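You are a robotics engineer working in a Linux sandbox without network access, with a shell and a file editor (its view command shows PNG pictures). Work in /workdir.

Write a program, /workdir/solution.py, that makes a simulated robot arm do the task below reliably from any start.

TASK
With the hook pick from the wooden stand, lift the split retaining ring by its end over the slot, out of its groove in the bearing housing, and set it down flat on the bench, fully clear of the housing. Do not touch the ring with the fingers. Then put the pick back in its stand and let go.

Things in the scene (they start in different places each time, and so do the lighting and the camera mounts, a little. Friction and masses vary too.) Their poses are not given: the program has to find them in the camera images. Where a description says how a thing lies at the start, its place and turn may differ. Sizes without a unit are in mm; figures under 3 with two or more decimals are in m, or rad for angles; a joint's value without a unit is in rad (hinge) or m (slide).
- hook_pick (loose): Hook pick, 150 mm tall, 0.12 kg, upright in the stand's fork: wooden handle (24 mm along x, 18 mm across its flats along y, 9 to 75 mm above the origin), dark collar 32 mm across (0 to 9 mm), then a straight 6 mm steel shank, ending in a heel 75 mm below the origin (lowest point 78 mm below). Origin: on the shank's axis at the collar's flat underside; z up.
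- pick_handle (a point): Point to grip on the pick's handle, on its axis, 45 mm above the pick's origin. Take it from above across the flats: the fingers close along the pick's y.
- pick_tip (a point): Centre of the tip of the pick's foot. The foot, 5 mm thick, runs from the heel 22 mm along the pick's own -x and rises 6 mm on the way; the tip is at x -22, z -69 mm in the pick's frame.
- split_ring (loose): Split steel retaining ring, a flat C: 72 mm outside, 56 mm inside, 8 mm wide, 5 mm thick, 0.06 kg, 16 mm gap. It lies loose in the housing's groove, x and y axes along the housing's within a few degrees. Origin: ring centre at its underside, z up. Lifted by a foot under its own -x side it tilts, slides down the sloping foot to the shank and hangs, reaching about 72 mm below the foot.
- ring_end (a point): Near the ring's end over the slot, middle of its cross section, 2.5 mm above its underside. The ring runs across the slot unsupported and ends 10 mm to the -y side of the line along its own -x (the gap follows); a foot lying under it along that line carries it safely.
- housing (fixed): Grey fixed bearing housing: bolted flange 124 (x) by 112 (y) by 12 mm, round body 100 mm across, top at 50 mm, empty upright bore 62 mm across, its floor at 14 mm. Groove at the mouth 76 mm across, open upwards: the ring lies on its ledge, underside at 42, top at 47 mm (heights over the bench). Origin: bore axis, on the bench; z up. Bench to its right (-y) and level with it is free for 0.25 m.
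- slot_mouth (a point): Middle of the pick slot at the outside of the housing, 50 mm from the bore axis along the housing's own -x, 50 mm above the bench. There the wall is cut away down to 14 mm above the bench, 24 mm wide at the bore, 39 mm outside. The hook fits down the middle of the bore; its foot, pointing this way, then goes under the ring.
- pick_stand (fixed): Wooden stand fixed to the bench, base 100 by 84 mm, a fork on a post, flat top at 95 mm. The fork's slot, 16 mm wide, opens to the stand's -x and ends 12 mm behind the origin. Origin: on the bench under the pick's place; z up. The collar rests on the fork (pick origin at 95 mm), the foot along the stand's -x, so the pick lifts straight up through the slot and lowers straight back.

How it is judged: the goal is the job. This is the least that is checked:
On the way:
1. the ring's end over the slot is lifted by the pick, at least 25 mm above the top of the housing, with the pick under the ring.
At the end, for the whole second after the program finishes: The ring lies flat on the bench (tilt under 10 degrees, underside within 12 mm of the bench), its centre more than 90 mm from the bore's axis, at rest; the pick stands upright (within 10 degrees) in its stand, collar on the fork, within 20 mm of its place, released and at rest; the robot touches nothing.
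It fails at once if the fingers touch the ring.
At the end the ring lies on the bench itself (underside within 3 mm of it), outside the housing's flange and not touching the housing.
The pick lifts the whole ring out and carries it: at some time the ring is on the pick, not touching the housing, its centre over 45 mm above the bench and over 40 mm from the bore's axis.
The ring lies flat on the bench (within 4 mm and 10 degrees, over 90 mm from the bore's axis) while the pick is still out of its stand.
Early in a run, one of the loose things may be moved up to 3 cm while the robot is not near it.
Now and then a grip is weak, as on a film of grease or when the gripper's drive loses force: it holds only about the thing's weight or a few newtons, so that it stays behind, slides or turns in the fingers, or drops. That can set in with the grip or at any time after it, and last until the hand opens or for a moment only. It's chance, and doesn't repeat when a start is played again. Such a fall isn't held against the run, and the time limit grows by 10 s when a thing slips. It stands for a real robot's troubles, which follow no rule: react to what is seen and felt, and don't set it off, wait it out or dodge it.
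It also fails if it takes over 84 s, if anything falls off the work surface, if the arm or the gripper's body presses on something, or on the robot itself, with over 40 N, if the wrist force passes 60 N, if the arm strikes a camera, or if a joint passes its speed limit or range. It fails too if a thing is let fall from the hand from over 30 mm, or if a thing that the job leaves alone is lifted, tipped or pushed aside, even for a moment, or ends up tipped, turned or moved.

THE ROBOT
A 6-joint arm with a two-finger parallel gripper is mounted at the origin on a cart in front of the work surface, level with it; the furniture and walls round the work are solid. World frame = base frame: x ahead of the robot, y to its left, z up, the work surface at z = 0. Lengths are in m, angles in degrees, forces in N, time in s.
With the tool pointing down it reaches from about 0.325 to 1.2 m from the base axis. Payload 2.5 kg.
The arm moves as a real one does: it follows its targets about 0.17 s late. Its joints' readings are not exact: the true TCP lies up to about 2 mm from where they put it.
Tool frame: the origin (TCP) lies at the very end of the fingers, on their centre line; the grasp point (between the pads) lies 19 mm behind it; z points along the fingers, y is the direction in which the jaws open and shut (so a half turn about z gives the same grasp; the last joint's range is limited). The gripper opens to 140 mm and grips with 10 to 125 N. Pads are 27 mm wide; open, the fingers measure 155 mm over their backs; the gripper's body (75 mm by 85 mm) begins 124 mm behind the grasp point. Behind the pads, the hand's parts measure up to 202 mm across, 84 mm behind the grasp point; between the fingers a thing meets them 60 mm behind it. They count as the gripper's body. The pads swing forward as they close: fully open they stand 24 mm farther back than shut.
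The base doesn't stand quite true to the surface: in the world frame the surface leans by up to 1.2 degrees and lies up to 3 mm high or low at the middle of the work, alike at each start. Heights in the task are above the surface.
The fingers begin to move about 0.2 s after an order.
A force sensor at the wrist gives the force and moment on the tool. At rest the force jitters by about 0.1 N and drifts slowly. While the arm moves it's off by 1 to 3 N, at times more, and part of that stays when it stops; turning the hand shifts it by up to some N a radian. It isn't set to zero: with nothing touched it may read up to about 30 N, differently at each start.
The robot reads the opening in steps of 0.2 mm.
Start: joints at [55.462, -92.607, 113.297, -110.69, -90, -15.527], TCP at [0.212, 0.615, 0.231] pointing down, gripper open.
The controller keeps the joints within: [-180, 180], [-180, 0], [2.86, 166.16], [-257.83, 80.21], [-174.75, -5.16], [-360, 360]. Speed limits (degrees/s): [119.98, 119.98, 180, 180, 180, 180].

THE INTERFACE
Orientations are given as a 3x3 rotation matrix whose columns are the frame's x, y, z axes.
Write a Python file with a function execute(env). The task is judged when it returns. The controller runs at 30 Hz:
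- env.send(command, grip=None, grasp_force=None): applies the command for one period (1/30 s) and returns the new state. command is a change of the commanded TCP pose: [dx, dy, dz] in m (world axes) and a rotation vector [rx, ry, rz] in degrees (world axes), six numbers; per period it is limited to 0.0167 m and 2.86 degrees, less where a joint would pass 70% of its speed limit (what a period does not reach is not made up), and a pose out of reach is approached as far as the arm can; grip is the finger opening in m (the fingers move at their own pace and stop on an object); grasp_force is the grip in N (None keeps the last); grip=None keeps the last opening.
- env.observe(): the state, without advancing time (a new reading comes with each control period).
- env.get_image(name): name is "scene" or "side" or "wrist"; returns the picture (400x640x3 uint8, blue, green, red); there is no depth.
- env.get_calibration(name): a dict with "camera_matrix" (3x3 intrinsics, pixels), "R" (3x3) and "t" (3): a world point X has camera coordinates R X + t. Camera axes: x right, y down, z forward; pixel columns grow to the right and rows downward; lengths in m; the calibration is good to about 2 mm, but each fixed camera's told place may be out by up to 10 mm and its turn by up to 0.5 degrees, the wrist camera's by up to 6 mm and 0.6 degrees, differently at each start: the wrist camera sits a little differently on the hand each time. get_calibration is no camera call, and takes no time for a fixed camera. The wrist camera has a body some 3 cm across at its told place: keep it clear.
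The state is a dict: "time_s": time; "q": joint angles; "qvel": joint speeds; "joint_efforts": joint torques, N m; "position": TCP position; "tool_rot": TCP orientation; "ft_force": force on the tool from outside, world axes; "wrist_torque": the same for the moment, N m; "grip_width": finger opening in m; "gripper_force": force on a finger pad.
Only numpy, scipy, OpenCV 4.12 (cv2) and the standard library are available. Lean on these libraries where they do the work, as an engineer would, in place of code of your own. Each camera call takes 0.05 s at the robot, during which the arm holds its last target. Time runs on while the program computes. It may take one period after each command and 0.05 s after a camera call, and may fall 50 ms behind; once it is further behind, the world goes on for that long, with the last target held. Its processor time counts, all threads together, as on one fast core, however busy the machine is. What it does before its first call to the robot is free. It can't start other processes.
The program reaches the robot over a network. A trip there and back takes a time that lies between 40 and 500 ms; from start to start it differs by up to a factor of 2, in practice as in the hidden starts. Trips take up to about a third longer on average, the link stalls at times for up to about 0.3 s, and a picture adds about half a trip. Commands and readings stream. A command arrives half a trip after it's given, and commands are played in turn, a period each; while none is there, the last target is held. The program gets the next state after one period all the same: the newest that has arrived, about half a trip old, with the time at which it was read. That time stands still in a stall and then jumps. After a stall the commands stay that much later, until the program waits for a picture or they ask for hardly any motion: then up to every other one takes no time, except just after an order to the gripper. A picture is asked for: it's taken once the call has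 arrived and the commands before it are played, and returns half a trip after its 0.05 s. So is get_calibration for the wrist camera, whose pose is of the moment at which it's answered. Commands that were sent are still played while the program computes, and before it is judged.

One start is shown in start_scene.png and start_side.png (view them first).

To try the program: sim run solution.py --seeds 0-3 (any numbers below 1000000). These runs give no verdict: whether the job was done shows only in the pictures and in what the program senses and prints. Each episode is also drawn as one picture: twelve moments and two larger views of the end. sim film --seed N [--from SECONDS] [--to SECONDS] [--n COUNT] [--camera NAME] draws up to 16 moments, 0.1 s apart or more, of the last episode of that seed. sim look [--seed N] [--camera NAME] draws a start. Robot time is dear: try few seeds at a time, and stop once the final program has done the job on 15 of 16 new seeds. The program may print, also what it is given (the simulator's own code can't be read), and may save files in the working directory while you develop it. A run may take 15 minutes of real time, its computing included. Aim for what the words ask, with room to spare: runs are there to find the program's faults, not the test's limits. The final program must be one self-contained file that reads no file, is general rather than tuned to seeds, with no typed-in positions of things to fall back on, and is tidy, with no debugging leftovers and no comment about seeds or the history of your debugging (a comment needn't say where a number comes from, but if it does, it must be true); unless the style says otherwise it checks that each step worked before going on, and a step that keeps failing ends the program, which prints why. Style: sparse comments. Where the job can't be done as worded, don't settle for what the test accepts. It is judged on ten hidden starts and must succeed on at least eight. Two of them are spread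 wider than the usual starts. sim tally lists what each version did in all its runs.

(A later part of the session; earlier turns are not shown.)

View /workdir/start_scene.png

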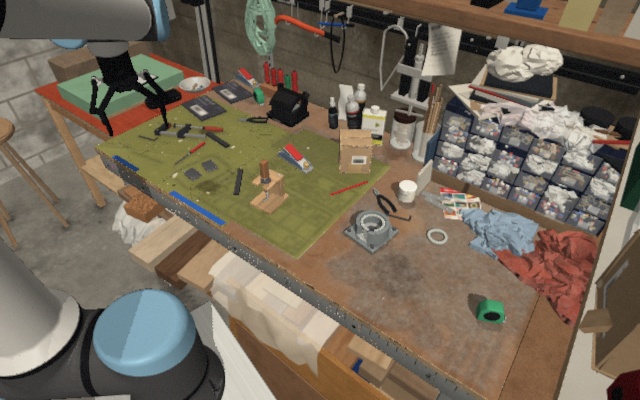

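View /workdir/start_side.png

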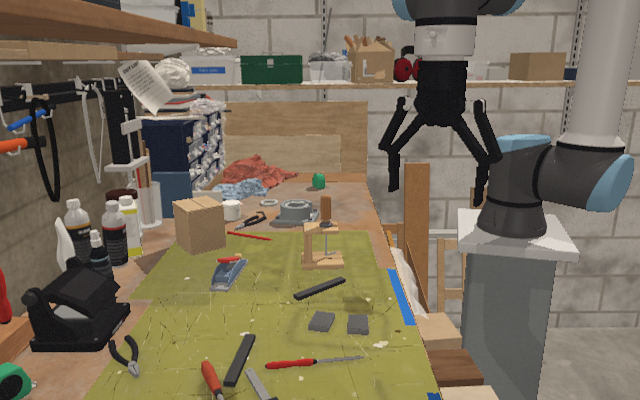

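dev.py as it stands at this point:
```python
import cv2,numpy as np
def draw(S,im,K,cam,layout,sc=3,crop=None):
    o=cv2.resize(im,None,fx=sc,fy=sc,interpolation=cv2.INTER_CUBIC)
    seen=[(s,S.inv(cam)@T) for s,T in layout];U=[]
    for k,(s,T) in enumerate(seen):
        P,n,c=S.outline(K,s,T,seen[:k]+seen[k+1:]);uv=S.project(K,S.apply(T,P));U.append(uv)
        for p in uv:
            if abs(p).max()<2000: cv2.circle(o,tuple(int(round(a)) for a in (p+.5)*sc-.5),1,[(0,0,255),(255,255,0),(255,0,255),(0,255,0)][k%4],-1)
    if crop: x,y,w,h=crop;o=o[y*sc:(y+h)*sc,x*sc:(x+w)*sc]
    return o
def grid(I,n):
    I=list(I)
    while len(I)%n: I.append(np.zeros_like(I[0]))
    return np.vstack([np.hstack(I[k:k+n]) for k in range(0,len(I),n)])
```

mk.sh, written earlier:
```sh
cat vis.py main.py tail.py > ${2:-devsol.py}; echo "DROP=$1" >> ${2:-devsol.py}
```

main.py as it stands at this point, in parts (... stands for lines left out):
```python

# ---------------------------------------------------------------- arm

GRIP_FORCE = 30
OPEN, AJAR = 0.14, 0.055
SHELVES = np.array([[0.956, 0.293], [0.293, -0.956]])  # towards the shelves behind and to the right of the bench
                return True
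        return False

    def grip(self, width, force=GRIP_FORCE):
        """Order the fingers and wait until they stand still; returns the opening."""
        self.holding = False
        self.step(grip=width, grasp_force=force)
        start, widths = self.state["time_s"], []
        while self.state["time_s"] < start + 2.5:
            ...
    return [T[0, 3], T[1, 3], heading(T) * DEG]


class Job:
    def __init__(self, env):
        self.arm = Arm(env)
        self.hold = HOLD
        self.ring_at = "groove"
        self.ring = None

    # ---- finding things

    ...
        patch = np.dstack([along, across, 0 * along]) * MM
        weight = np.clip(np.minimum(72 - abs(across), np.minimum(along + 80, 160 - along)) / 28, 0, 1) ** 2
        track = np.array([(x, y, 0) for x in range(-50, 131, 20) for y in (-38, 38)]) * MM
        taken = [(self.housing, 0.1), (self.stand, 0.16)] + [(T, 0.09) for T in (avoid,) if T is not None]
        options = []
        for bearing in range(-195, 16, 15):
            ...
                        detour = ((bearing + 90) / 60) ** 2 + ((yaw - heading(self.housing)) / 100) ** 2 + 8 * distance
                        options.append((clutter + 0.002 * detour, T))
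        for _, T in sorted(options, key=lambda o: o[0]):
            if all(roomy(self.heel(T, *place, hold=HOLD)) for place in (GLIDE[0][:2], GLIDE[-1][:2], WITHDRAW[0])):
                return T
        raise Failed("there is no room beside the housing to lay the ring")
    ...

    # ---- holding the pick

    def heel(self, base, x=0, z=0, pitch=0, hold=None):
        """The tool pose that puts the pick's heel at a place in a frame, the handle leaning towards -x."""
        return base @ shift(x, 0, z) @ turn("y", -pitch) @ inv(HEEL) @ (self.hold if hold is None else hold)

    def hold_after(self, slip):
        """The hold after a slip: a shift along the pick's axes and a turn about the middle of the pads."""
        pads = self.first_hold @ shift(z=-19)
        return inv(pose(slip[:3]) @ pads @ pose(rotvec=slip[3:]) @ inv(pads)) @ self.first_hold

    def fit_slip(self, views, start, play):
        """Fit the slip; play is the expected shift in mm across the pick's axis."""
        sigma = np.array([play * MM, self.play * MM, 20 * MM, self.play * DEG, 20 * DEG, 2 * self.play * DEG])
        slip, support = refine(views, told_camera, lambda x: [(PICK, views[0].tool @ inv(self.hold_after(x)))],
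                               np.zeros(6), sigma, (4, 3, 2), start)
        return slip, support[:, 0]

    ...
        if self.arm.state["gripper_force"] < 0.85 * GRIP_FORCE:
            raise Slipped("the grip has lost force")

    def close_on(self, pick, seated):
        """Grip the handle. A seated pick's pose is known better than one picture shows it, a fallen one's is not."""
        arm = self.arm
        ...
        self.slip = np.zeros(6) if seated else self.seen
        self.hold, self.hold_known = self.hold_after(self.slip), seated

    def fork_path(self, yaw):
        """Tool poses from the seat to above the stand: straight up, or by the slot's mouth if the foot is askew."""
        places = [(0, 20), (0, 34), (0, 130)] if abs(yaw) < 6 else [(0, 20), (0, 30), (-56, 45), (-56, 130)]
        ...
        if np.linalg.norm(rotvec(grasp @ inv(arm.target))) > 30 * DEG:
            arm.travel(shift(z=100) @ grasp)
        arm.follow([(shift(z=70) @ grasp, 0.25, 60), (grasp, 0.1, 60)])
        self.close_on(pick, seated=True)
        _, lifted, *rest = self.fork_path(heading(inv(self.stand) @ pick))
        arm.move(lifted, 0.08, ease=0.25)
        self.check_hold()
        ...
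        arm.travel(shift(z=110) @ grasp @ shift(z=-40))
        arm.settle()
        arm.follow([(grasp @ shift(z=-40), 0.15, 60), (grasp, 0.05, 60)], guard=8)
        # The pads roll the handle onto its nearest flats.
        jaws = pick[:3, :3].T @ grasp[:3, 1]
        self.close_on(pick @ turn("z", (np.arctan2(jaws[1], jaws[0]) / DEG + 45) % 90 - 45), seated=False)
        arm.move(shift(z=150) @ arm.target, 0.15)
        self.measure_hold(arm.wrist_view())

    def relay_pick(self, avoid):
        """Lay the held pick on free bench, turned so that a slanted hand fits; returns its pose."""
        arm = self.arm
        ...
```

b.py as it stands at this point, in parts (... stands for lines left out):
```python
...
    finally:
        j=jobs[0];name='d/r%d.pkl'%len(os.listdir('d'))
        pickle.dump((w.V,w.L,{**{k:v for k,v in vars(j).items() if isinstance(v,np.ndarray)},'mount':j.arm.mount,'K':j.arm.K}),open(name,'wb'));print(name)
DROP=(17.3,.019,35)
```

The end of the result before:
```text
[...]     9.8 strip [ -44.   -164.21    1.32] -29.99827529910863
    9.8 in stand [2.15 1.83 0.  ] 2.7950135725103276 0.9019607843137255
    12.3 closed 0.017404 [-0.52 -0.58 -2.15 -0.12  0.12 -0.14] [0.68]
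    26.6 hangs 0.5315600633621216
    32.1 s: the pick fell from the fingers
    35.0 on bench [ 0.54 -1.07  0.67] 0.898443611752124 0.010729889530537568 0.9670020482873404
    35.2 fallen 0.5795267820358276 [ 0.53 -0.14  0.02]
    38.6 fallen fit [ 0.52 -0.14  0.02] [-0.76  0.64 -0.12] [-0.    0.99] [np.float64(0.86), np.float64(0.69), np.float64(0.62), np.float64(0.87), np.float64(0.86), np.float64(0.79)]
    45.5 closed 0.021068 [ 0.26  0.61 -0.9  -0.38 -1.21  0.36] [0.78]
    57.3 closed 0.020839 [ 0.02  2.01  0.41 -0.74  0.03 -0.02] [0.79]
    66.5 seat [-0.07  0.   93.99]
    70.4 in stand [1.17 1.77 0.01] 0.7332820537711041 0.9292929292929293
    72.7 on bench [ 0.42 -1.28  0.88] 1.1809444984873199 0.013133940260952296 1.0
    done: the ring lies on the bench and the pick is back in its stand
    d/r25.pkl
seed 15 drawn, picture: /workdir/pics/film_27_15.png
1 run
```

```bash
cd /workdir; python3 - <<'E'
exec(open('vis.py').read());LOG=print;exec(open('main.py').read())
import pickle,sys
from dev import *
np.set_printoptions(precision=2,suppress=True,linewidth=170)
V,L,J=pickle.load(open('d/r23.pkl','rb'));I=[]
S=sys.modules['__main__']
for v in V[-8:]:
    t=frame(v['s']['tool_rot'],v['s']['position']);print(v['n'],v['s']['time_s'])
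    I.append(draw(S,v['im'],J['K'],t@J['mount'],[(PICK,t@inv(J['hold'])),(STAND,J['stand'])] if v['n']=='wrist' else [],2,(160,0,320,340)))
cv2.imwrite('m.png',grid(I,4))
for s in L[::3]:
    if s['time_s']>50: P=inv(J['stand'])@frame(s['tool_rot'],s['position'])@inv(J['hold'])@HEEL;print(round(s['time_s'],1),P[:3,3]*1000,round(heading(P)),s['q'].round(),s['ft_force'])
E
```

View /workdir/m.png

```text
wrist 26.425
wrist 31.1
wrist 33.1
scene 33.25
wrist 44.075
wrist 46.0
wrist 49.9417
scene 50.125
50.8 [ -0.69  -5.68 133.27] 1 [  36.  -69.   95.  -72. -136.  -36.] [ 2.96  9.68 -3.33]
50.9 [ -0.68  -5.67 133.25] 1 [  36.  -69.   95.  -72. -136.  -36.] [ 2.95  9.78 -3.34]
51.0 [ -0.7   -5.68 133.22] 1 [  36.  -69.   95.  -72. -136.  -36.] [ 2.96  9.79 -3.27]
51.1 [ -0.69  -5.23 132.89] 1 [  36.  -70.   95.  -72. -136.  -36.] [ 2.84  9.6  -3.69]
51.2 [ -0.53  -3.9  131.21] 1 [  36.  -70.   96.  -73. -136.  -37.] [ 2.6   9.87 -2.86]
51.3 [ -0.21  -1.97 127.06] 0 [  36.  -70.   96.  -74. -135.  -37.] [ 2.88  9.04 -1.93]
51.4 [  0.04  -0.74 119.92] 0 [  36.  -70.   97.  -76. -134.  -38.] [ 2.55  9.62 -2.25]
51.5 [  0.08  -0.26 110.86] 0 [  35.  -70.   97.  -77. -134.  -38.] [ 2.47  9.52 -3.44]
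51.6 [  0.02  -0.07 101.09] 0 [  35.  -69.   98.  -78. -134.  -38.] [ 2.07  9.61 -2.58]
51.7 [ 0.06 -0.05 91.22] 0 [  35.  -69.   98.  -79. -134.  -38.] [-1.66 11.37 23.97]
```

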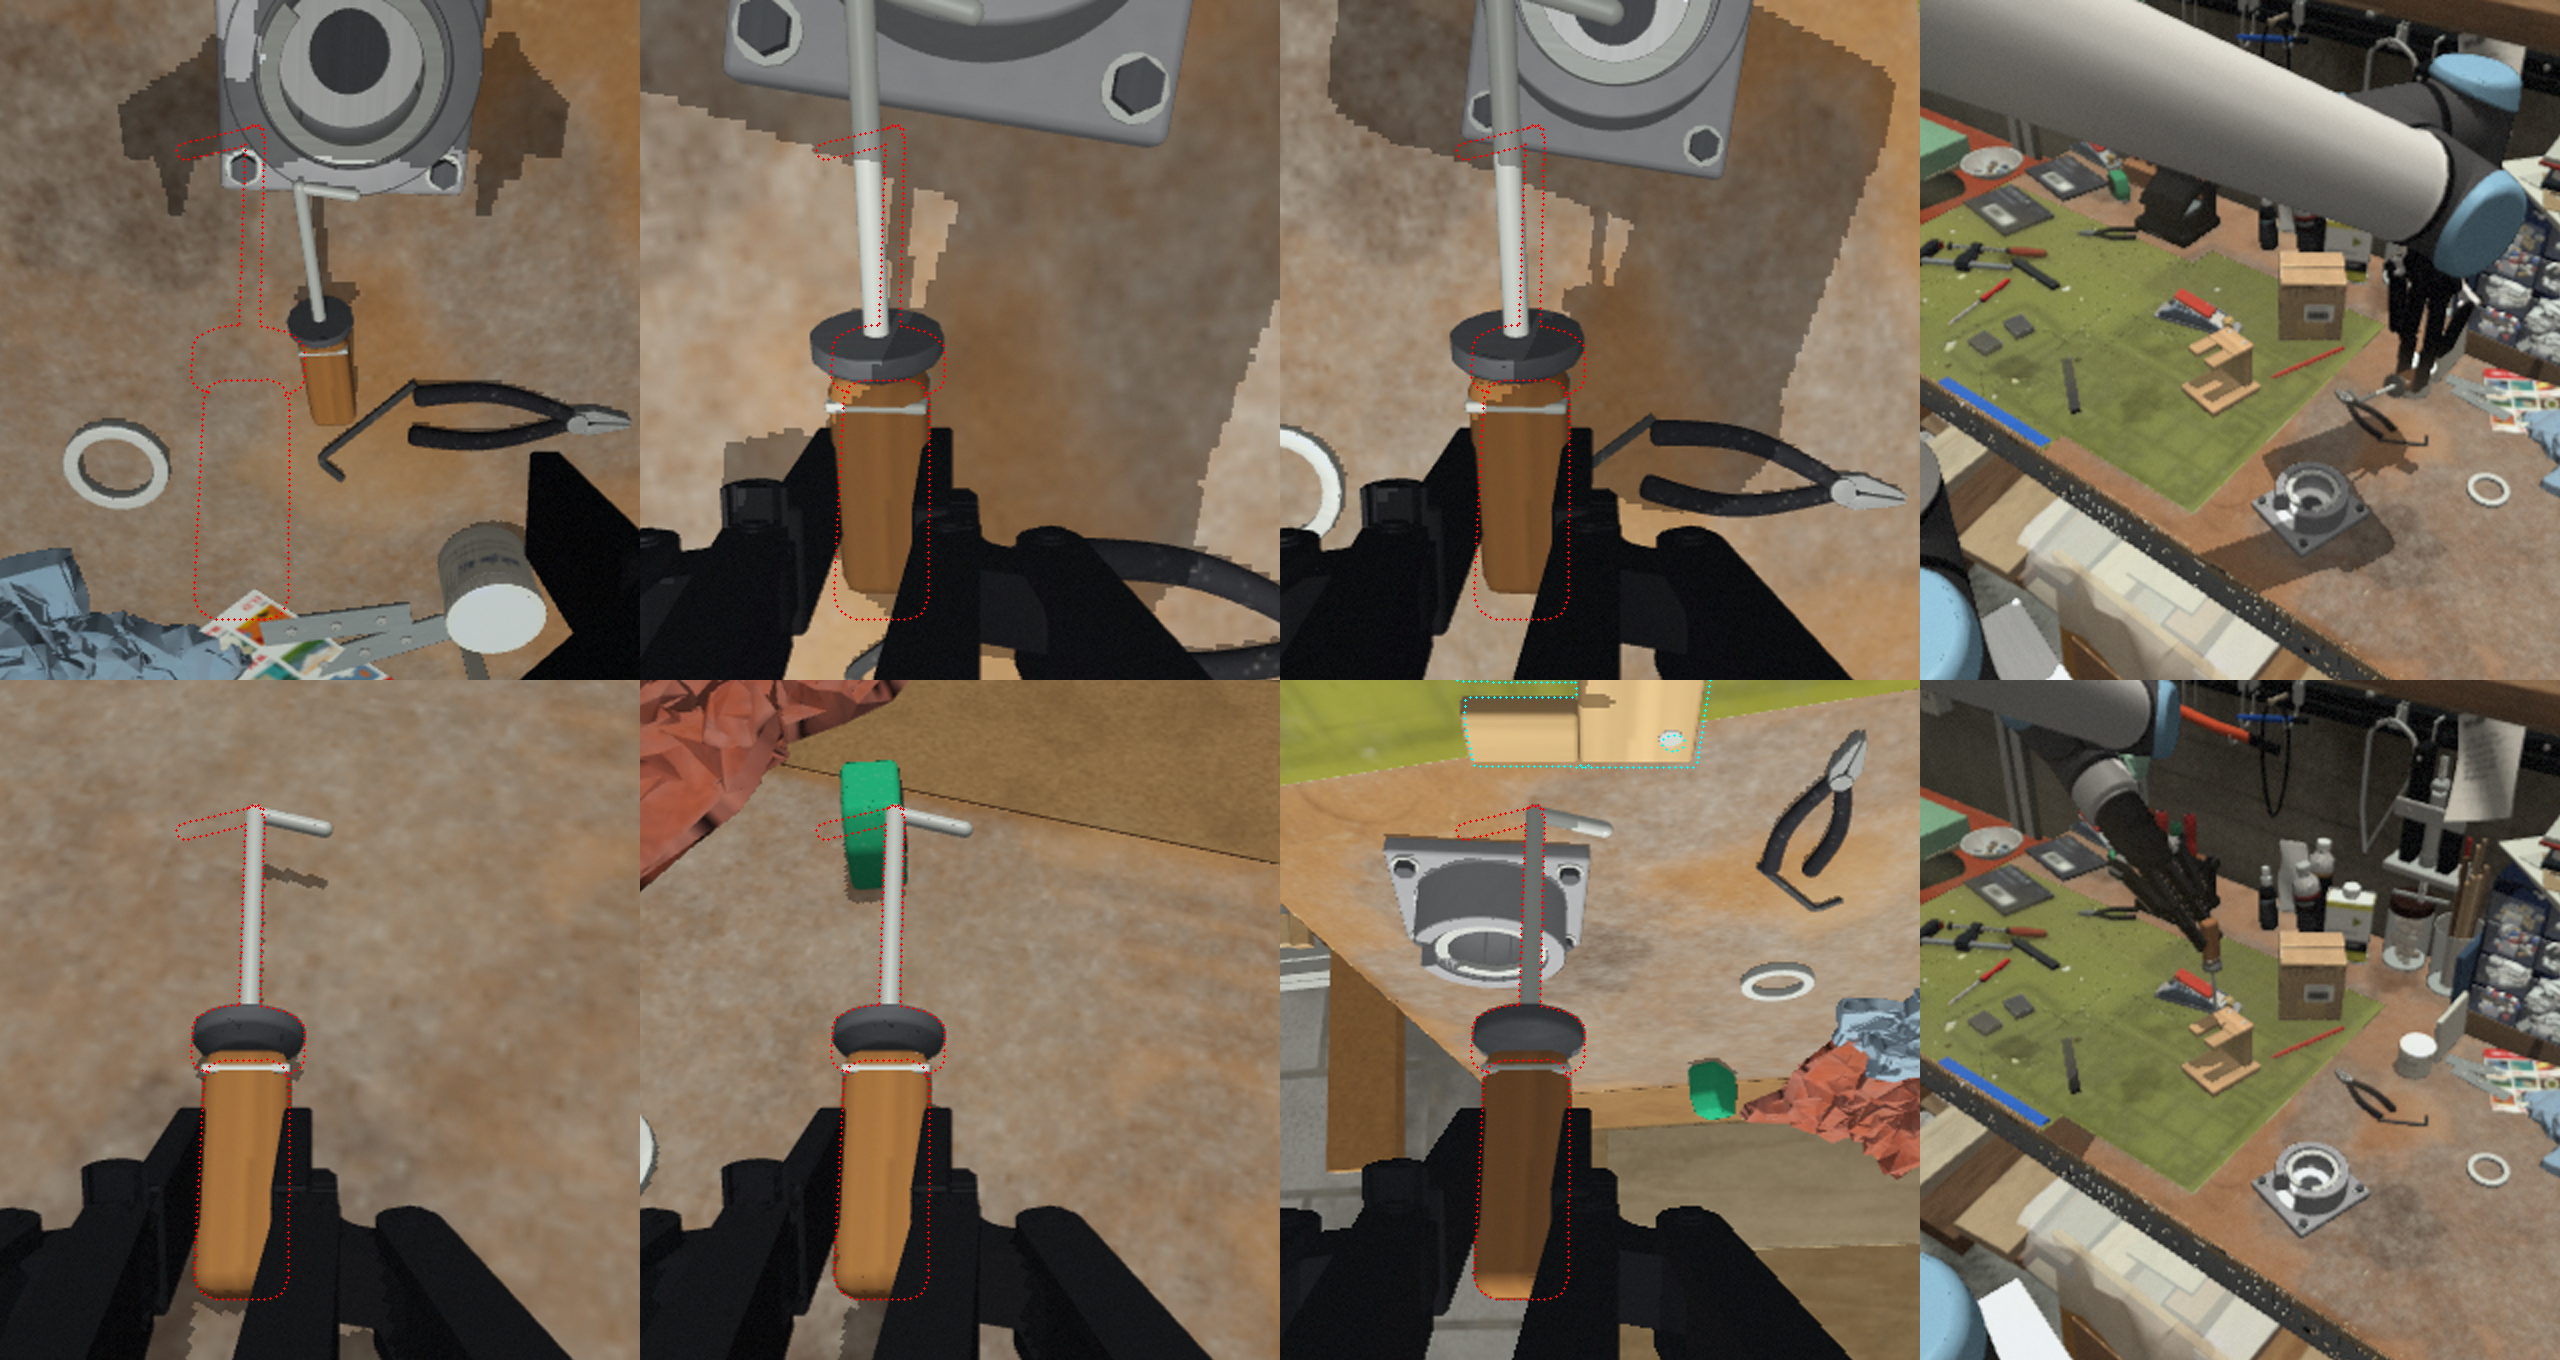

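```bash
cd /workdir; python3 - <<'E'
s=open('main.py').read()
def rep(a,b):
    global s
    assert a in s,a
    s=s.replace(a,b)
rep("GRIP_FORCE = 30","GRIP_FORCE = 22")
rep("def grip(self, width, force=GRIP_FORCE):","def grip(self, width):");rep("grasp_force=force","grasp_force=GRIP_FORCE")
a=s.index("    def close_on");b=s.index("    def fork_path")
s=s[:a]+'''    def close_on(self, pick):
        arm = self.arm
        arm.settle()
        self.hold = self.first_hold = inv(pick) @ arm.target
        if not 0.015 < arm.grip(0) < 0.028:
            raise Dropped("the fingers missed the handle")
        arm.holding = True

'''+s[b:]
rep('''        self.close_on(pick, seated=True)
''','''        self.close_on(pick)
        self.play, self.slip, self.hold_known = 0.5, np.zeros(6), True
        self.seen, _ = self.fit_slip([arm.wrist_view()], self.slip, self.play)
''')
a=s.index("        # The pads roll the handle");b=s.index("    def relay_pick")
s=s[:a]+'''        # The pads roll the handle on to its nearest flats.
        jaws = pick[:3, :3].T @ grasp[:3, 1]
        self.close_on(pick @ turn("z", (np.arctan2(jaws[1], jaws[0]) / DEG + 45) % 90 - 45))
        arm.move(shift(z=150) @ arm.target, 0.15)
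        view, guess, fits = arm.wrist_view(), self.first_hold, []
        self.play, self.hold_known = 2.0, False
        for roll in (0, 90, 180, 270):
            self.first_hold = turn("z", roll) @ guess
            for angle in (0, -6, 6):
                slip, support = self.fit_slip([view], np.array([0, 0, 0, 0, angle * DEG, 0]), self.play, (10, 5, 3, 2))
                fits.append((support[0], self.first_hold, slip))
        LOG('rolls', [round(f[0], 2) for f in fits])
        support, self.first_hold, self.slip = max(fits, key=lambda f: f[0])
        if support < 0.4:
            raise Failed("the fallen pick cannot be made out in the fingers")
        self.seen, self.hold = self.slip, self.hold_after(self.slip)

'''+s[b:]
rep("def fit_slip(self, views, start, play):","def fit_slip(self, views, start, play, reaches=(4, 3, 2)):");rep("np.zeros(6), sigma, (4, 3, 2), start)","np.zeros(6), sigma, reaches, start)")
rep('''        self.hold = HOLD
        self.ring_at = "groove"
        self.ring = None
''','''        self.stand = self.housing = self.strip = self.ring = None
        self.plane = self.scene = self.scene_error = self.clutter = None
        self.ring_at = "groove"  # or "unknown", "bench", "flange"
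        self.hold = self.first_hold = HOLD  # now, and when the fingers closed
        self.slip = self.seen = np.zeros(6)  # since then: the best estimate, and the wrist camera's own
        self.play, self.hold_known = 0.5, True
''')
rep("""if all(roomy(self.heel(T, *place, hold=HOLD)) for""","""if all(roomy(heel_pose(T, HOLD, *place)) for""")
a=s.index("    def heel(self");b=s.index("    def hold_after")
s=s[:a]+'''    def heel(self, base, x=0, z=0, pitch=0):
        return heel_pose(base, self.hold, x, z, pitch)

'''+s[b:]
rep('''class Job:''','''def heel_pose(base, hold, x, z, pitch=0):
    """The tool pose that puts the pick's heel at a place in a frame, the handle leaning towards -x."""
    return base @ shift(x, 0, z) @ turn("y", -pitch) @ inv(HEEL) @ hold


class Job:''')
rep('''[(T, 0.09) for T in (avoid,) if T is not None]''','''([] if avoid is None else [(avoid, 0.09)])''')
open('main.py','w').write(s)
E
cat > fin.py <<'E'
import re
s=open('vis.py').read()+open('main.py').read()
s=''.join(l for l in s.splitlines(True) if not re.match(r'\s*#?LOG\(',l))
open('solution.py','w').write(s)
E
python3 fin.py; sh mk.sh "(17.3,.019,35)" b.py; sim run b.py --seeds 12 | cut -c1-190 | grep -v -e " side " -e "stand 0" -e "housing 0"; sed -n '/^# -* the job/,$p' solution.py
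```

```text
seed 12: stopped at 84.00 s: out of time (84.0 s, 3.95 s of it while the program computed)
  peaks (forces smoothed over 0.04 s; joint_speed as a share of its limit): {'wrist_N': 7.0, 'joint_speed': 0.58}
  printed:
    9.7 fit [  0.2   12.21 -10.21] 1.6396262075916401 [570.98 309.42  42.62 533.78  33.87 -30.41] [1.   0.98 0.94 0.96]
    9.9 strip [  44.   -164.21    2.21] -29.99876992892328
    10.0 in stand [ 3.42 -0.93 -0.04] 3.127322244754074 0.9090909090909091
    13.3 hold [0.01 0.01 0.01 0.01 0.02 0.03] 0.0 [1.]
    17.4 hold [-0.05 -0.02  0.18 -0.02 -0.    0.07] 0.2 [0.83]
    18.8 hold [-0.01  0.14 -7.7  -0.05 -0.4   0.03] 7.8 [0.1]
    19.5 HOLD [ -3.32   0.29 -22.96  -0.22  21.87   0.3 ] 50.1 [0.14 0.33]
    20.8 s: the pick fell from the fingers
    23.6 fallen 0.5164496302604675 [0.64 0.02 0.02]
    27.1 fallen fit [0.65 0.02 0.03] [ 0.96  0.12 -0.27] [-0.07 -0.96] [np.float64(0.71), np.float64(0.7), np.float64(0.7), np.float64(0.72), np.float64(0.77), np.float64(0.7)]
    33.2 rolls [np.float64(0.7), np.float64(0.66), np.float64(0.69), np.float64(0.52), np.float64(0.53), np.float64(0.53), np.float64(0.65), np.float64(0.64), np.float64(0.65), np.float64(0.
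    45.4 rolls [np.float64(0.85), np.float64(0.73), np.float64(0.75), np.float64(0.56), np.float64(0.56), np.float64(0.53), np.float64(0.75), np.float64(0.72), np.float64(0.64), np.float64(0
    48.3 hold [ 0.05 -0.55  0.34  0.03 -0.07  0.13] 0.6 [0.86]
    50.2 hold [ 0.08 -0.34  0.36 -0.04  0.    0.08] 0.5 [0.76]
    52.7 seat [-0.04  0.   95.53]
    56.6 in stand [-0.82  2.09  0.03] 0.15197547881535442 0.92
    59.9 hold [ 0.01 -0.   -0.12 -0.03  0.05 -0.14] 0.2 [1.]
    64.0 hold [-0.04 -0.03  0.13 -0.06  0.05 -0.09] 0.2 [0.79]
    65.5 hold [-0.04  0.01 -0.05 -0.07  0.25 -0.22] 0.6 [0.71]
    69.9 hold [-0.02 -0.07 -0.05 -0.06  0.15 -0.02] 0.3 [0.65]
    73.9 hold [ 0.01 -0.02 -0.   -0.09  0.03 -0.11] 0.2 [0.81]
    74.0 hangs 0.5756884813308716
    77.0 hold [-0.03  0.04  0.02 -0.06  0.12 -0.23] 0.3 [0.85]
    82.1 on bench [0.6  0.06 1.13] 1.0347238585081744 0.002189298675426916 1.0
    d/r26.pkl
seed 12 drawn, picture: /workdir/pics/film_28_12.png
1 run
# ---------------------------------------------------------------- the job

HOLD = shift(z=26) @ turn("y", 180)  # the tool in the pick's frame; the camera is on the foot's side
HEEL = shift(z=-75)
HANDLE = shift(z=45)
HUNG = HEEL @ shift(-8.2, 0, -23) @ turn("y", 90) @ turn("z", 9)  # the hanging ring in the pick's frame

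# Heel paths in mm. The lift follows the ring as it swings up about its far side.
LIFT = [(-21, 38), (-20, 56), (-16, 72), (-7, 85), (3, 95), (14, 102), (21, 108), (23, 118), (23, 140)]
# (x, z, m/s) about the ring's final centre. A ring that stands unloaded on its edge rolls until the gap
# lets the foot through, so it touches down on a quick, shallow glide that tips it over at once.
GLIDE = [(125, 64.5, 0.07), (30, 57, 0.14), (5, 49.5, 0.11), (-14, 35, 0.06), (-21, 20, 0.05)]
# (x, z, lean) Leaning the handle forward slopes the foot downwards, so it draws out without dragging the ring.
WITHDRAW = [(-21, 11, 25), (10, 11, 25), (10, 30, 25)]


def on_bench(plane, x, y, yaw):
    height, rise_x, rise_y = plane
    return pose([x, y, height + rise_x * (x - 0.6) + rise_y * y], [rise_y, -rise_x, 0]) @ pose(rotvec=[0, 0, yaw])


def planar(T):
    return [T[0, 3], T[1, 3], heading(T) * DEG]


def heel_pose(base, hold, x, z, pitch=0):
    """The tool pose that puts the pick's heel at a place in a frame, the handle leaning towards -x."""
    return base @ shift(x, 0, z) @ turn("y", -pitch) @ inv(HEEL) @ hold


class Job:
    def __init__(self, env):
        self.arm = Arm(env)
        self.stand = self.housing = self.strip = self.ring = None
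        self.plane = self.scene = self.scene_error = self.clutter = None
        self.ring_at = "groove"  # or "unknown", "bench", "flange"
        self.hold = self.first_hold = HOLD  # now, and when the fingers closed
        self.slip = self.seen = np.zeros(6)  # since then: the best estimate, and the wrist camera's own
        self.play, self.hold_known = 0.5, True

    # ---- finding things

    def find_fixture(self, name, layout, candidates, height, tilt, distance):
        for T in candidates:
            view = self.arm.look(T[:3, 3] + [0, 0, height], 110, tilt, distance)
            _, T = best_turn(view, layout, T, (-12, 0, 12), 70)
            score, T = best_turn(view, layout, T, [a + b for a in (0, -90, 90) for b in range(-12, 13, 4)], 6)
            if score > 0.38:
                return view, T
        raise Failed(f"the {name} was not found")

    def survey(self):
        """Locate stand and housing, and with them the bench's plane and the errors of both cameras."""
        arm = self.arm
        scene = arm.scene_view()
        stands, housings = search_bench(scene, stand_layout), search_bench(scene, housing_layout)
        first, stand = self.find_fixture("stand", stand_layout, stands, 0.08, 10, 0.41)
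        second, housing = self.find_fixture("housing", housing_layout, housings, 0.03, 0, 0.46)
        third = arm.look(housing[:3, 3] + [0, 0, 0.03], 200, 15, 0.38)
        # The flange is nearly square, so the slot decides which side is which.
        placed = [(second, housing), (third, best_turn(third, housing_layout, housing, (0,), 16)[1])]
        side = max((0, 90, 180, 270), key=lambda a: sum(
            match(view, [(SLOT, T @ turn("z", a))], 1)[0] - match(view, [(WALL, T @ turn("z", a))], 1)[0]
            for view, T in placed))
        housing = housing @ turn("z", side)
        last = arm.look(stand[:3, 3] + [0, 0, 0.08], 180 + heading(stand), 15, 0.39)

        def camera(x, view):
            return view.camera @ (pose(x[:3], x[3:6]) if view.tool is not None else pose(x[6:9], x[9:12]))

        def layout(x):
            stand, housing = pose([0, 0, x[26]]) @ on_bench(x[12:15], *x[15:18]), on_bench(x[12:15], *x[18:21])
            return [(STAND, stand), (PICK, stand @ pose([x[21], x[22], 0.095], [0, 0, x[23]])),
                    (HOUSING, housing), (RING, housing @ pose([x[24], x[25], 0.042]))]

        prior = np.r_[np.zeros(15), planar(stand), planar(housing), np.zeros(6)]
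        sigma = np.r_[np.repeat([0.003, 0.006, 0.006, 0.005], 3), 0.003, 0.012, 0.012,
                      [0.05, 0.05, 0.5] * 2, 0.01, 0.003, 0.1, 0.002, 0.002, 0.003]
        x, support = refine([first, second, third, last, scene], camera, layout, prior, sigma, (12, 8, 5, 3, 2))
        if min(support[0, 0], support[3, 0], support[1, 2], support[2, 2]) < 0.45:
            raise Failed("the pictures of stand and housing do not fit together")
        if support[1:3, 3].max() < 0.45:
            raise Failed("the ring is not in its groove")
        (_, self.stand), _, (_, self.housing), _ = layout(x)
        self.plane, self.scene_error = x[12:15], pose(x[6:9], x[9:12])
        arm.mount = arm.mount @ pose(x[:3], x[3:6])
        last.camera = camera(x, last)
        self.scene = self.scene_view()
        self.clutter = 0.5 * (self.scene.clutter() + scene.clutter())
        self.strip = self.free_strip()
        return last

    def scene_view(self):
        view = self.arm.scene_view()
        view.camera = view.camera @ self.scene_error
        return view

    def free_strip(self, avoid=None):
        """Where to lay the ring: a frame at its final centre, with a bare run-up along +x."""
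        along, across = np.meshgrid(np.arange(-76, 160, 4.0), np.arange(-72, 73, 4.0))
        patch = np.dstack([along, across, 0 * along]) * MM
        weight = np.clip(np.minimum(72 - abs(across), np.minimum(along + 80, 160 - along)) / 28, 0, 1) ** 2
        track = np.array([(x, y, 0) for x in range(-50, 131, 20) for y in (-38, 38)]) * MM
        taken = [(self.housing, 0.1), (self.stand, 0.16)] + ([] if avoid is None else [(avoid, 0.09)])
        options = []
        for bearing in range(-195, 16, 15):
            for distance in (0.14, 0.17, 0.2, 0.23):
                spot = self.housing[:2, 3] + distance * np.array([np.cos(bearing * DEG), np.sin(bearing * DEG)])
                for yaw in range(-105, 106, 15):
                    T = on_bench(self.plane, *spot, yaw * DEG)
                    if all(np.linalg.norm(apply(T, track) - S[:3, 3], axis=1).min() > gap for S, gap in taken):
                        uv = self.scene.pixel(apply(T, patch)).astype(np.float32)
                        clutter = np.average(cv2.remap(self.clutter, uv, None, cv2.INTER_LINEAR, borderValue=1),
                                             weights=weight)
                        detour = ((bearing + 90) / 60) ** 2 + ((yaw - heading(self.housing)) / 100) ** 2 + 8 * distance
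                        options.append((clutter + 0.002 * detour, T))
        for _, T in sorted(options, key=lambda o: o[0]):
            if all(roomy(heel_pose(T, HOLD, *place)) for place in (GLIDE[0][:2], GLIDE[-1][:2], WITHDRAW[0])):
                return T
        raise Failed("there is no room beside the housing to lay the ring")

    def pick_in_stand(self, view):
        """The pick's pose if it stands in the fork, else None."""
        seat, beside = self.stand @ shift(z=95), [(STAND, self.stand)]
        for turns in ((0,), range(0, 360, 20)):
            found = []
            for a in turns:
                for x in (0, -12, -24):
                    T = seat @ shift(x) @ turn("z", a)
                    score, moved = match(view, [(PICK, T)], 9)
                    found.append((score, pose(moved) @ T))
            for _, T in sorted(found, key=lambda f: -f[0])[:3]:
                T, support = fit_pose([view], PICK, T, (5, 5, 0.1, 0.3, 0.3, 10), (4, 3, 2), beside)
                if support > 0.65:
                    return T
        return None

    def look_at_stand(self):
        return self.arm.look(self.stand[:3, 3] + [0, 0, 0.08], 180 + heading(self.stand), 15, 0.39)

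    def ring_in_groove(self, view):
        _, support = fit_pose([view], RING, self.housing @ shift(z=42), (1, 1, 0.1, 0.1, 0.1, 0.1), (2, 2))
        return support > 0.55

    def ring_hangs(self, view):
        score, _ = best_turn(view, only(HUNG_RING), view.tool @ inv(self.hold) @ HUNG, range(-18, 19, 6), 6)
        return score > 0.35

    def ring_on_bench(self, view, near, reach):
        """The pose of the ring if it lies flat on the bench within reach pixels of a frame, else None."""
        _, T = best_turn(view, only(RING), on_bench(self.plane, *planar(near)), (0,), reach)
        _, T = best_turn(view, only(RING), on_bench(self.plane, *planar(T)), range(0, 360, 30), 4)
        T, support = fit_pose([view], RING, T, (5, 5, 2, 3, 3, 0.1), (3, 2, 2))
        height = (inv(on_bench(self.plane, *planar(T))) @ T)[2, 3]
        beside_housing = np.linalg.norm((T - self.housing)[:2, 3]) > 0.07
        return T if support > 0.6 and abs(height) < 0.008 and lean(T) < 8 and beside_housing else None

    # ---- holding the pick

    def heel(self, base, x=0, z=0, pitch=0):
        return heel_pose(base, self.hold, x, z, pitch)

    def hold_after(self, slip):
        """The hold after a slip: a shift along the pick's axes and a turn about the middle of the pads."""
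        pads = self.first_hold @ shift(z=-19)
        return inv(pose(slip[:3]) @ pads @ pose(rotvec=slip[3:]) @ inv(pads)) @ self.first_hold

    def fit_slip(self, views, start, play, reaches=(4, 3, 2)):
        """Fit the slip; play is the expected shift in mm across the pick's axis."""
        sigma = np.array([play * MM, self.play * MM, 20 * MM, self.play * DEG, 20 * DEG, 2 * self.play * DEG])
        slip, support = refine(views, told_camera, lambda x: [(PICK, views[0].tool @ inv(self.hold_after(x)))],
                               np.zeros(6), sigma, reaches, start)
        return slip, support[:, 0]

    def search_slip(self, view):
        """The wrist camera looks along the pick and misjudges a slide, so the fixed camera helps."""
        scene = self.scene_view()

        def score(seen, slip, reach):
            return match(seen, [(PICK, view.tool @ inv(self.hold_after(slip)))], reach)

        starts = []
        for slide in range(-45, 16, 3):
            tries = [np.array([0, 0, slide * MM, 0, angle * DEG, 0]) for angle in
                     np.round(self.slip[4] / DEG) + np.array([0, -3, 3, -7, 7, -12, 12, -18, 18, -25, 25, -34, 34])]
            (fit, moved), slip = max(((score(view, x, 12), x) for x in tries), key=lambda f: f[0][0])
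            slip[0] = (view.tool @ inv(self.first_hold))[:3, 0] @ moved
            starts.append((fit + score(scene, slip, 1)[0], slip))
        fits = [self.fit_slip([view, scene], x, 3) for _, x in sorted(starts, key=lambda f: -f[0])[:6]]
        return max(fits, key=lambda f: f[1].sum())

    def measure_hold(self, view):
        """Update the hold from a wrist picture; returns how far the heel has moved in the hand."""
        def apart(a, b):
            return np.linalg.norm(((inv(self.hold_after(a)) - inv(self.hold_after(b))) @ HEEL)[:3, 3])

        seen, support = self.fit_slip([view], self.seen, self.play)
        if support[0] > 0.45 and apart(seen, self.seen) < 2 * MM:
            return 0
        slip, support = self.search_slip(view)
        if support[0] < 0.3:
            if self.arm.grip(0) < 0.01:
                raise Dropped("the pick fell from the fingers")
            raise Failed("the pick cannot be made out in the fingers")
        moved = apart(slip, self.slip)
        if moved > 2 * MM:
            self.slip, self.hold, self.hold_known = slip, self.hold_after(slip), False
            self.seen, _ = self.fit_slip([view], slip, self.play)
        return moved

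    def feel_for(self, base, z):
        """Creep down on to a surface that stops the heel at height z in a frame, and correct the hold by it."""
        if self.arm.touch_down(12 * MM):
            error = (inv(base) @ self.held_heel())[2, 3] - z * MM
            self.hold = pose([0, 0, error]) @ self.hold

    def check_hold(self):
        if self.measure_hold(self.arm.wrist_view()) > 3 * MM:
            raise Slipped("the pick moved in the fingers")
        if self.arm.state["gripper_force"] < 0.85 * GRIP_FORCE:
            raise Slipped("the grip has lost force")

    def close_on(self, pick):
        arm = self.arm
        arm.settle()
        self.hold = self.first_hold = inv(pick) @ arm.target
        if not 0.015 < arm.grip(0) < 0.028:
            raise Dropped("the fingers missed the handle")
        arm.holding = True

    def fork_path(self, yaw):
        """Tool poses from the seat to above the stand: straight up, or by the slot's mouth if the foot is askew."""
        places = [(0, 20), (0, 34), (0, 130)] if abs(yaw) < 6 else [(0, 20), (0, 30), (-56, 45), (-56, 130)]
        return [self.heel(self.stand @ shift(x) @ turn("z", yaw), z=z) for x, z in places]

    def seat_turns(self):
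        """The turns in the fork, smallest first, at which the arm can stand the pick as it is held."""
        turns = [a for a in sorted(range(-180, 180, 15), key=abs) if all(map(roomy, self.fork_path(a)))]
        return [0] if lean(self.hold) > 170 and abs(self.hold[1, 1]) > 0.9 else turns

    def take_pick(self, pick):
        arm = self.arm
        grasp = pick @ HOLD
        arm.step(grip=AJAR)
        if np.linalg.norm(rotvec(grasp @ inv(arm.target))) > 30 * DEG:
            arm.travel(shift(z=100) @ grasp)
        arm.follow([(shift(z=70) @ grasp, 0.25, 60), (grasp, 0.1, 60)])
        self.close_on(pick)
        self.play, self.slip, self.hold_known = 0.5, np.zeros(6), True
        self.seen, _ = self.fit_slip([arm.wrist_view()], self.slip, self.play)
        _, lifted, *rest = self.fork_path(heading(inv(self.stand) @ pick))
        arm.move(lifted, 0.08, ease=0.25)
        self.check_hold()
        arm.follow([(T, 0.15, 60) for T in rest])

    def held_heel(self):
        return self.arm.target @ inv(self.hold) @ HEEL

    def rise(self):
        """Straight up until the heel is clear of everything on the bench."""
        lacking = 0.13 - self.held_heel()[2, 3]
        if lacking > 0.015:
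            self.arm.move(pose([0, 0, lacking]) @ self.arm.target, 0.15)

    def stow_pick(self):
        """Stand the pick in the fork and let go."""
        arm = self.arm
        here = inv(self.stand) @ self.held_heel()
        yaw = heading(here)
        if np.linalg.norm(here[:2, 3]) > 10 * MM or here[2, 3] > 0.05:
            yaws = self.seat_turns()
            if not yaws:
                raise Failed("the pick cannot be stood upright as it is held")
            yaw = yaws[0]
            self.rise()
            arm.travel(self.fork_path(yaw)[-1], 0.25)
            self.measure_hold(arm.wrist_view())
            arm.follow([(T, 0.1, 40) for T in self.fork_path(yaw)[:0:-1]], guard=8, retrace=60)
            self.measure_hold(arm.wrist_view())
        if self.hold_known:
            arm.move(shift(z=0.6) @ self.fork_path(yaw)[0], 0.05, ease=0.3)
            arm.settle()
        else:
            arm.move(shift(z=5) @ self.fork_path(yaw)[0], 0.02, ease=0.25, guard=5)
            arm.touch_down(11 * MM)
        arm.grip(AJAR)
        arm.move(arm.target @ shift(z=-75), 0.15, ease=0.25)
        arm.step(grip=OPEN)

    # ---- a fallen pick

    def find_fallen_pick(self, near):
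        arm = self.arm

        def lying(T, slope, roll):
            return T @ turn("y", 90 - slope) @ turn("z", roll)

        for offset in ((0, 0), (0.17, 0), (-0.13, 0)):
            centre = on_bench(self.plane, *(near[:2] + offset), 0) @ shift(z=17)
            wide = arm.look(centre[:3, 3], 180, 0, 0.56)
            if self.ring_at == "unknown" and self.ring is None:
                self.ring = self.ring_on_bench(wide, centre, 190)
            score, T = best_turn(wide, only(PICK), lying(centre, -6, 90), range(0, 360, 6), 190, 2)
            if score < 0.25 or not within_reach(T[:3, 3]):
                continue
            level = pose(T[:3, 3], [0, 0, np.arctan2(T[1, 2], T[0, 2])])
            views = [arm.look(T[:3, 3], 180, tilt, distance) for tilt, distance in ((0, 0.43), (22, 0.42))]
            found = [best_turn(views[0], only(PICK), lying(level, slope, roll), range(-12, 13, 4), 30)
                     for slope in (-42, -25, -6, 12, 30, 50) for roll in (0, 90, 180, 270)]
            fits = []
            for _, T in sorted(found, key=lambda f: -f[0])[:6]:
                sight = unit(views[0].camera[:3, 3] - T[:3, 3])
                T = max((pose(sight * d * MM) @ T for d in range(-8, 110, 4)),
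                        key=lambda S: match(views[1], [(PICK, S)], 2)[0])
                fits.append(fit_pose(views, PICK, T, (10, 10, 10, 15, 15, 30), (8, 5, 3, 2)))
            T, support = max(fits, key=lambda f: f[1])
            if support > 0.45:
                return T
        raise Failed("the fallen pick was not found")

    def side_grasp(self, pick, tilt):
        """A grasp across the handle, the hand tilted towards its free end, the camera on the shank's side."""
        axis = pick[:3, 2]
        T = pose(apply(pick, np.array([0, 0, 0.042])), [0, 0, np.arctan2(axis[1], axis[0])])
        T = T @ turn("y", tilt) @ turn("y", 180)
        bench = on_bench(self.plane, T[0, 3], T[1, 3], 0)[2, 3]
        spare = T[2, 3] - bench - (3 + 13.5 * np.sin(tilt * DEG)) * MM
        return T @ shift(z=min(spare / np.cos(tilt * DEG) / MM, 9))

    def hand_fits(self, grasp):
        hand = np.array([(x, y * half, -back) for x in (-20, 20) for y in (-1, 0, 1)
                         for half, back in ((42, 0), (55, 50), (80, 100), (50, 160))]) * MM
        hand = apply(grasp, hand)
        for fixture, radius, height in ((self.housing, 0.085, 0.06), (self.stand @ shift(12), 0.08, 0.105)):
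            P = apply(inv(fixture), hand)
            if np.any((np.hypot(P[:, 0], P[:, 1]) < radius) & (P[:, 2] < height)):
                return False
        return roomy(grasp) and roomy(grasp @ shift(z=-60))

    def lift_fallen(self, pick, grasp):
        arm = self.arm
        arm.step(grip=AJAR)
        arm.travel(shift(z=110) @ grasp @ shift(z=-40))
        arm.settle()
        arm.follow([(grasp @ shift(z=-40), 0.15, 60), (grasp, 0.05, 60)], guard=8)
        # The pads roll the handle on to its nearest flats.
        jaws = pick[:3, :3].T @ grasp[:3, 1]
        self.close_on(pick @ turn("z", (np.arctan2(jaws[1], jaws[0]) / DEG + 45) % 90 - 45))
        arm.move(shift(z=150) @ arm.target, 0.15)
        view, guess, fits = arm.wrist_view(), self.first_hold, []
        self.play, self.hold_known = 2.0, False
        for roll in (0, 90, 180, 270):
            self.first_hold = turn("z", roll) @ guess
            for angle in (0, -6, 6):
                slip, support = self.fit_slip([view], np.array([0, 0, 0, 0, angle * DEG, 0]), self.play, (10, 5, 3, 2))
                fits.append((support[0], self.first_hold, slip))
        support, self.first_hold, self.slip = max(fits, key=lambda f: f[0])
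        if support < 0.4:
            raise Failed("the fallen pick cannot be made out in the fingers")
        self.seen, self.hold = self.slip, self.hold_after(self.slip)

    def relay_pick(self, avoid):
        """Lay the held pick on free bench, turned so that a slanted hand fits; returns its pose."""
        arm = self.arm
        down = self.hold[:3, 2]
        lying = shift(z=17) @ turn("y", 96) @ turn("z", -90 * round(np.arctan2(down[1], down[0]) / DEG / 90))
        strip = self.free_strip(avoid) @ shift(40)
        places = [strip @ turn("z", a) @ lying for a in (180, 0, 150, 210, 30, -30, 120, 240, 90, -90)]
        for pick in places:
            tool = pick @ self.hold
            if self.hand_fits(self.side_grasp(pick, 40)) and roomy(tool):
                fingertips = (inv(strip) @ tool)[2, 3] - 13.5 * MM * abs(tool[2, 0])
                tool = pose([0, 0, max(3 * MM, 4 * MM - fingertips)]) @ tool
                arm.travel(shift(z=140) @ tool)
                arm.follow([(shift(z=20) @ tool, 0.15, 60), (tool, 0.025, 60)], guard=6)
                arm.grip(AJAR)
                arm.move(shift(z=60) @ arm.target, 0.15)
                return pick
        raise Failed("there is no room to take the fallen pick")

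    def retrieve_pick(self, near):
        """Take up a fallen pick with a slanted grip that lets the arm stand it upright."""
        pick = self.find_fallen_pick(near)
        tilt = np.clip(lean(pick) - 55, 0, 42)
        for grasp in (self.side_grasp(pick, tilt), self.side_grasp(pick, max(tilt - 14, 0))):
            if self.hand_fits(grasp):
                self.lift_fallen(pick, grasp)
                break
        else:
            self.lift_fallen(pick, self.side_grasp(pick, 0))
        if lean(self.hold) < 107 or not self.seat_turns():
            pick = self.relay_pick(pick if self.ring is None else self.ring)
            self.lift_fallen(pick, self.side_grasp(pick, 40))

    # ---- the ring

    def hook_ring(self):
        arm = self.arm
        slot = self.housing @ turn("z", -9)  # as far from the ring's gap as the slot safely allows
        arm.travel(self.heel(slot, 5, 130), 0.25)
        arm.move(self.heel(slot, 5, 66), 0.15)
        self.check_hold()
        arm.move(self.heel(slot, 5, 26), 0.06, guard=8)
        self.check_hold()
        self.ring_at = "unknown"
        arm.follow([(self.heel(slot, -21, 26), 0.05, 60)] + [(self.heel(slot, x, z), 0.045, 60) for x, z in LIFT],
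                   guard=8, retrace=200)
        if self.measure_hold(arm.wrist_view()) > 3 * MM:
            arm.move(self.heel(slot, *LIFT[-1]), 0.05, 20)

    def lay_ring(self):
        """Carry the hanging ring to the strip and lay it down, again if it stays on the foot."""
        arm = self.arm
        strip, start = self.strip, GLIDE[0][0]
        for _ in range(3):
            arm.follow([(self.heel(strip, start, 140), 0.12, 45), (self.heel(strip, start, 95), 0.08, 45)], ease=0.8)
            view = arm.wrist_view()
            self.measure_hold(view)
            if not self.ring_hangs(view):
                return
            try:
                arm.follow([(self.heel(strip, x, z), speed, 30) for x, z, speed in GLIDE], guard=8)
                self.measure_hold(arm.wrist_view())
                if not self.hold_known:
                    arm.move(self.heel(strip, GLIDE[-1][0], 10), 0.015, ease=0.2, guard=4)
                    self.feel_for(strip, 4.5)
                    arm.move(self.heel(strip, GLIDE[-1][0], 10), 0.03, ease=0.2, guard=None)
                arm.follow([(self.heel(strip, *place), 0.04, 25) for place in WITHDRAW], guard=6)
            except Blocked:
                print("the foot met something while laying the ring")
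                self.hold, self.hold_known = shift(z=4) @ self.hold, False
                arm.move(shift(z=20) @ arm.target, 0.05)
            arm.follow([(self.heel(strip, 20, 70, 10), 0.1, 40), (self.heel(strip, 70, 130), 0.15, 40)])
            if self.note_ring(self.ring_on_bench(arm.wrist_view(), strip, 90)):
                return
        raise Failed("the ring does not come off the foot")

    def note_ring(self, ring):
        if ring is not None:
            outside = np.maximum(abs((inv(self.housing) @ ring)[:2, 3]) - [0.062, 0.056], 0)
            self.ring, self.ring_at = ring, "bench" if np.linalg.norm(outside) > 0.038 else "flange"
        return ring is not None

    def find_ring(self):
        arm = self.arm
        places = [self.ring]
        if self.ring is None:
            if self.ring_in_groove(arm.look(self.housing[:3, 3] + [-0.02, 0, 0.04], 180, 0, 0.5)):
                self.ring_at = "groove"
                return
            places = [pose((self.strip @ shift(40) - self.housing)[:3, 3] * s) @ self.housing for s in (0.6, 1.2)]
        for place in places:
            if self.note_ring(self.ring_on_bench(arm.look(place[:3, 3], 180, 0, 0.54), place, 190)):
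                return
        self.ring = None

    # ---- the whole job

    def work_with_pick(self, pick):
        self.take_pick(pick)
        for _ in range(2):
            self.hook_ring()
            self.lay_ring()
            if self.ring_at == "unknown":
                print("the ring is not on the hook")
                self.rise()
                self.find_ring()
            if self.ring_at != "groove":
                return

    def let_go(self):
        """Open the hand and back away from whatever it lost; returns where the pick was."""
        arm = self.arm
        place = self.held_heel()[:3, 3]
        if arm.state["grip_width"] > 0.01:
            arm.grip(AJAR)
        arm.move(pose([0, 0, max(0.26 - arm.target[2, 3], 0.03)]) @ arm.target, 0.2, guard=25)
        arm.step(grip=OPEN)
        return place

    def run(self):
        arm = self.arm
        pick, place = self.pick_in_stand(self.survey()), self.stand[:3, 3]
        hook_tries = setbacks = 0
        while setbacks < 6:
            try:
                if arm.holding:
                    self.stow_pick()
                    pick, place = self.pick_in_stand(self.look_at_stand()), self.stand[:3, 3]
                    setbacks += pick is None
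                elif pick is None:
                    self.retrieve_pick(place)
                else:
                    if self.ring_at == "unknown":
                        self.find_ring()
                    if self.ring_at == "bench":
                        return
                    if self.ring_at == "flange":
                        raise Failed("the ring fell and lies against the housing's flange")
                    if hook_tries == 4:
                        raise Failed("the ring could not be hooked")
                    hook_tries += 1
                    self.work_with_pick(pick)
            except (Slipped, Blocked, Dropped) as trouble:
                print(f"{arm.state['time_s']:.1f} s: {trouble}")
                setbacks += 1
                if not arm.holding:
                    place = self.let_go()
                    near_stand = np.linalg.norm(place[:2] - self.stand[:2, 3]) < 0.07
                    pick = self.pick_in_stand(self.look_at_stand()) if near_stand else None
        raise Failed("too many setbacks")


def execute(env):
    try:
        Job(env).run()
        print("done: the ring lies on the bench and the pick is back in its stand")
    except (Failed, Blocked, Dropped) as reason:
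        print(f"stopped: {reason}")
```

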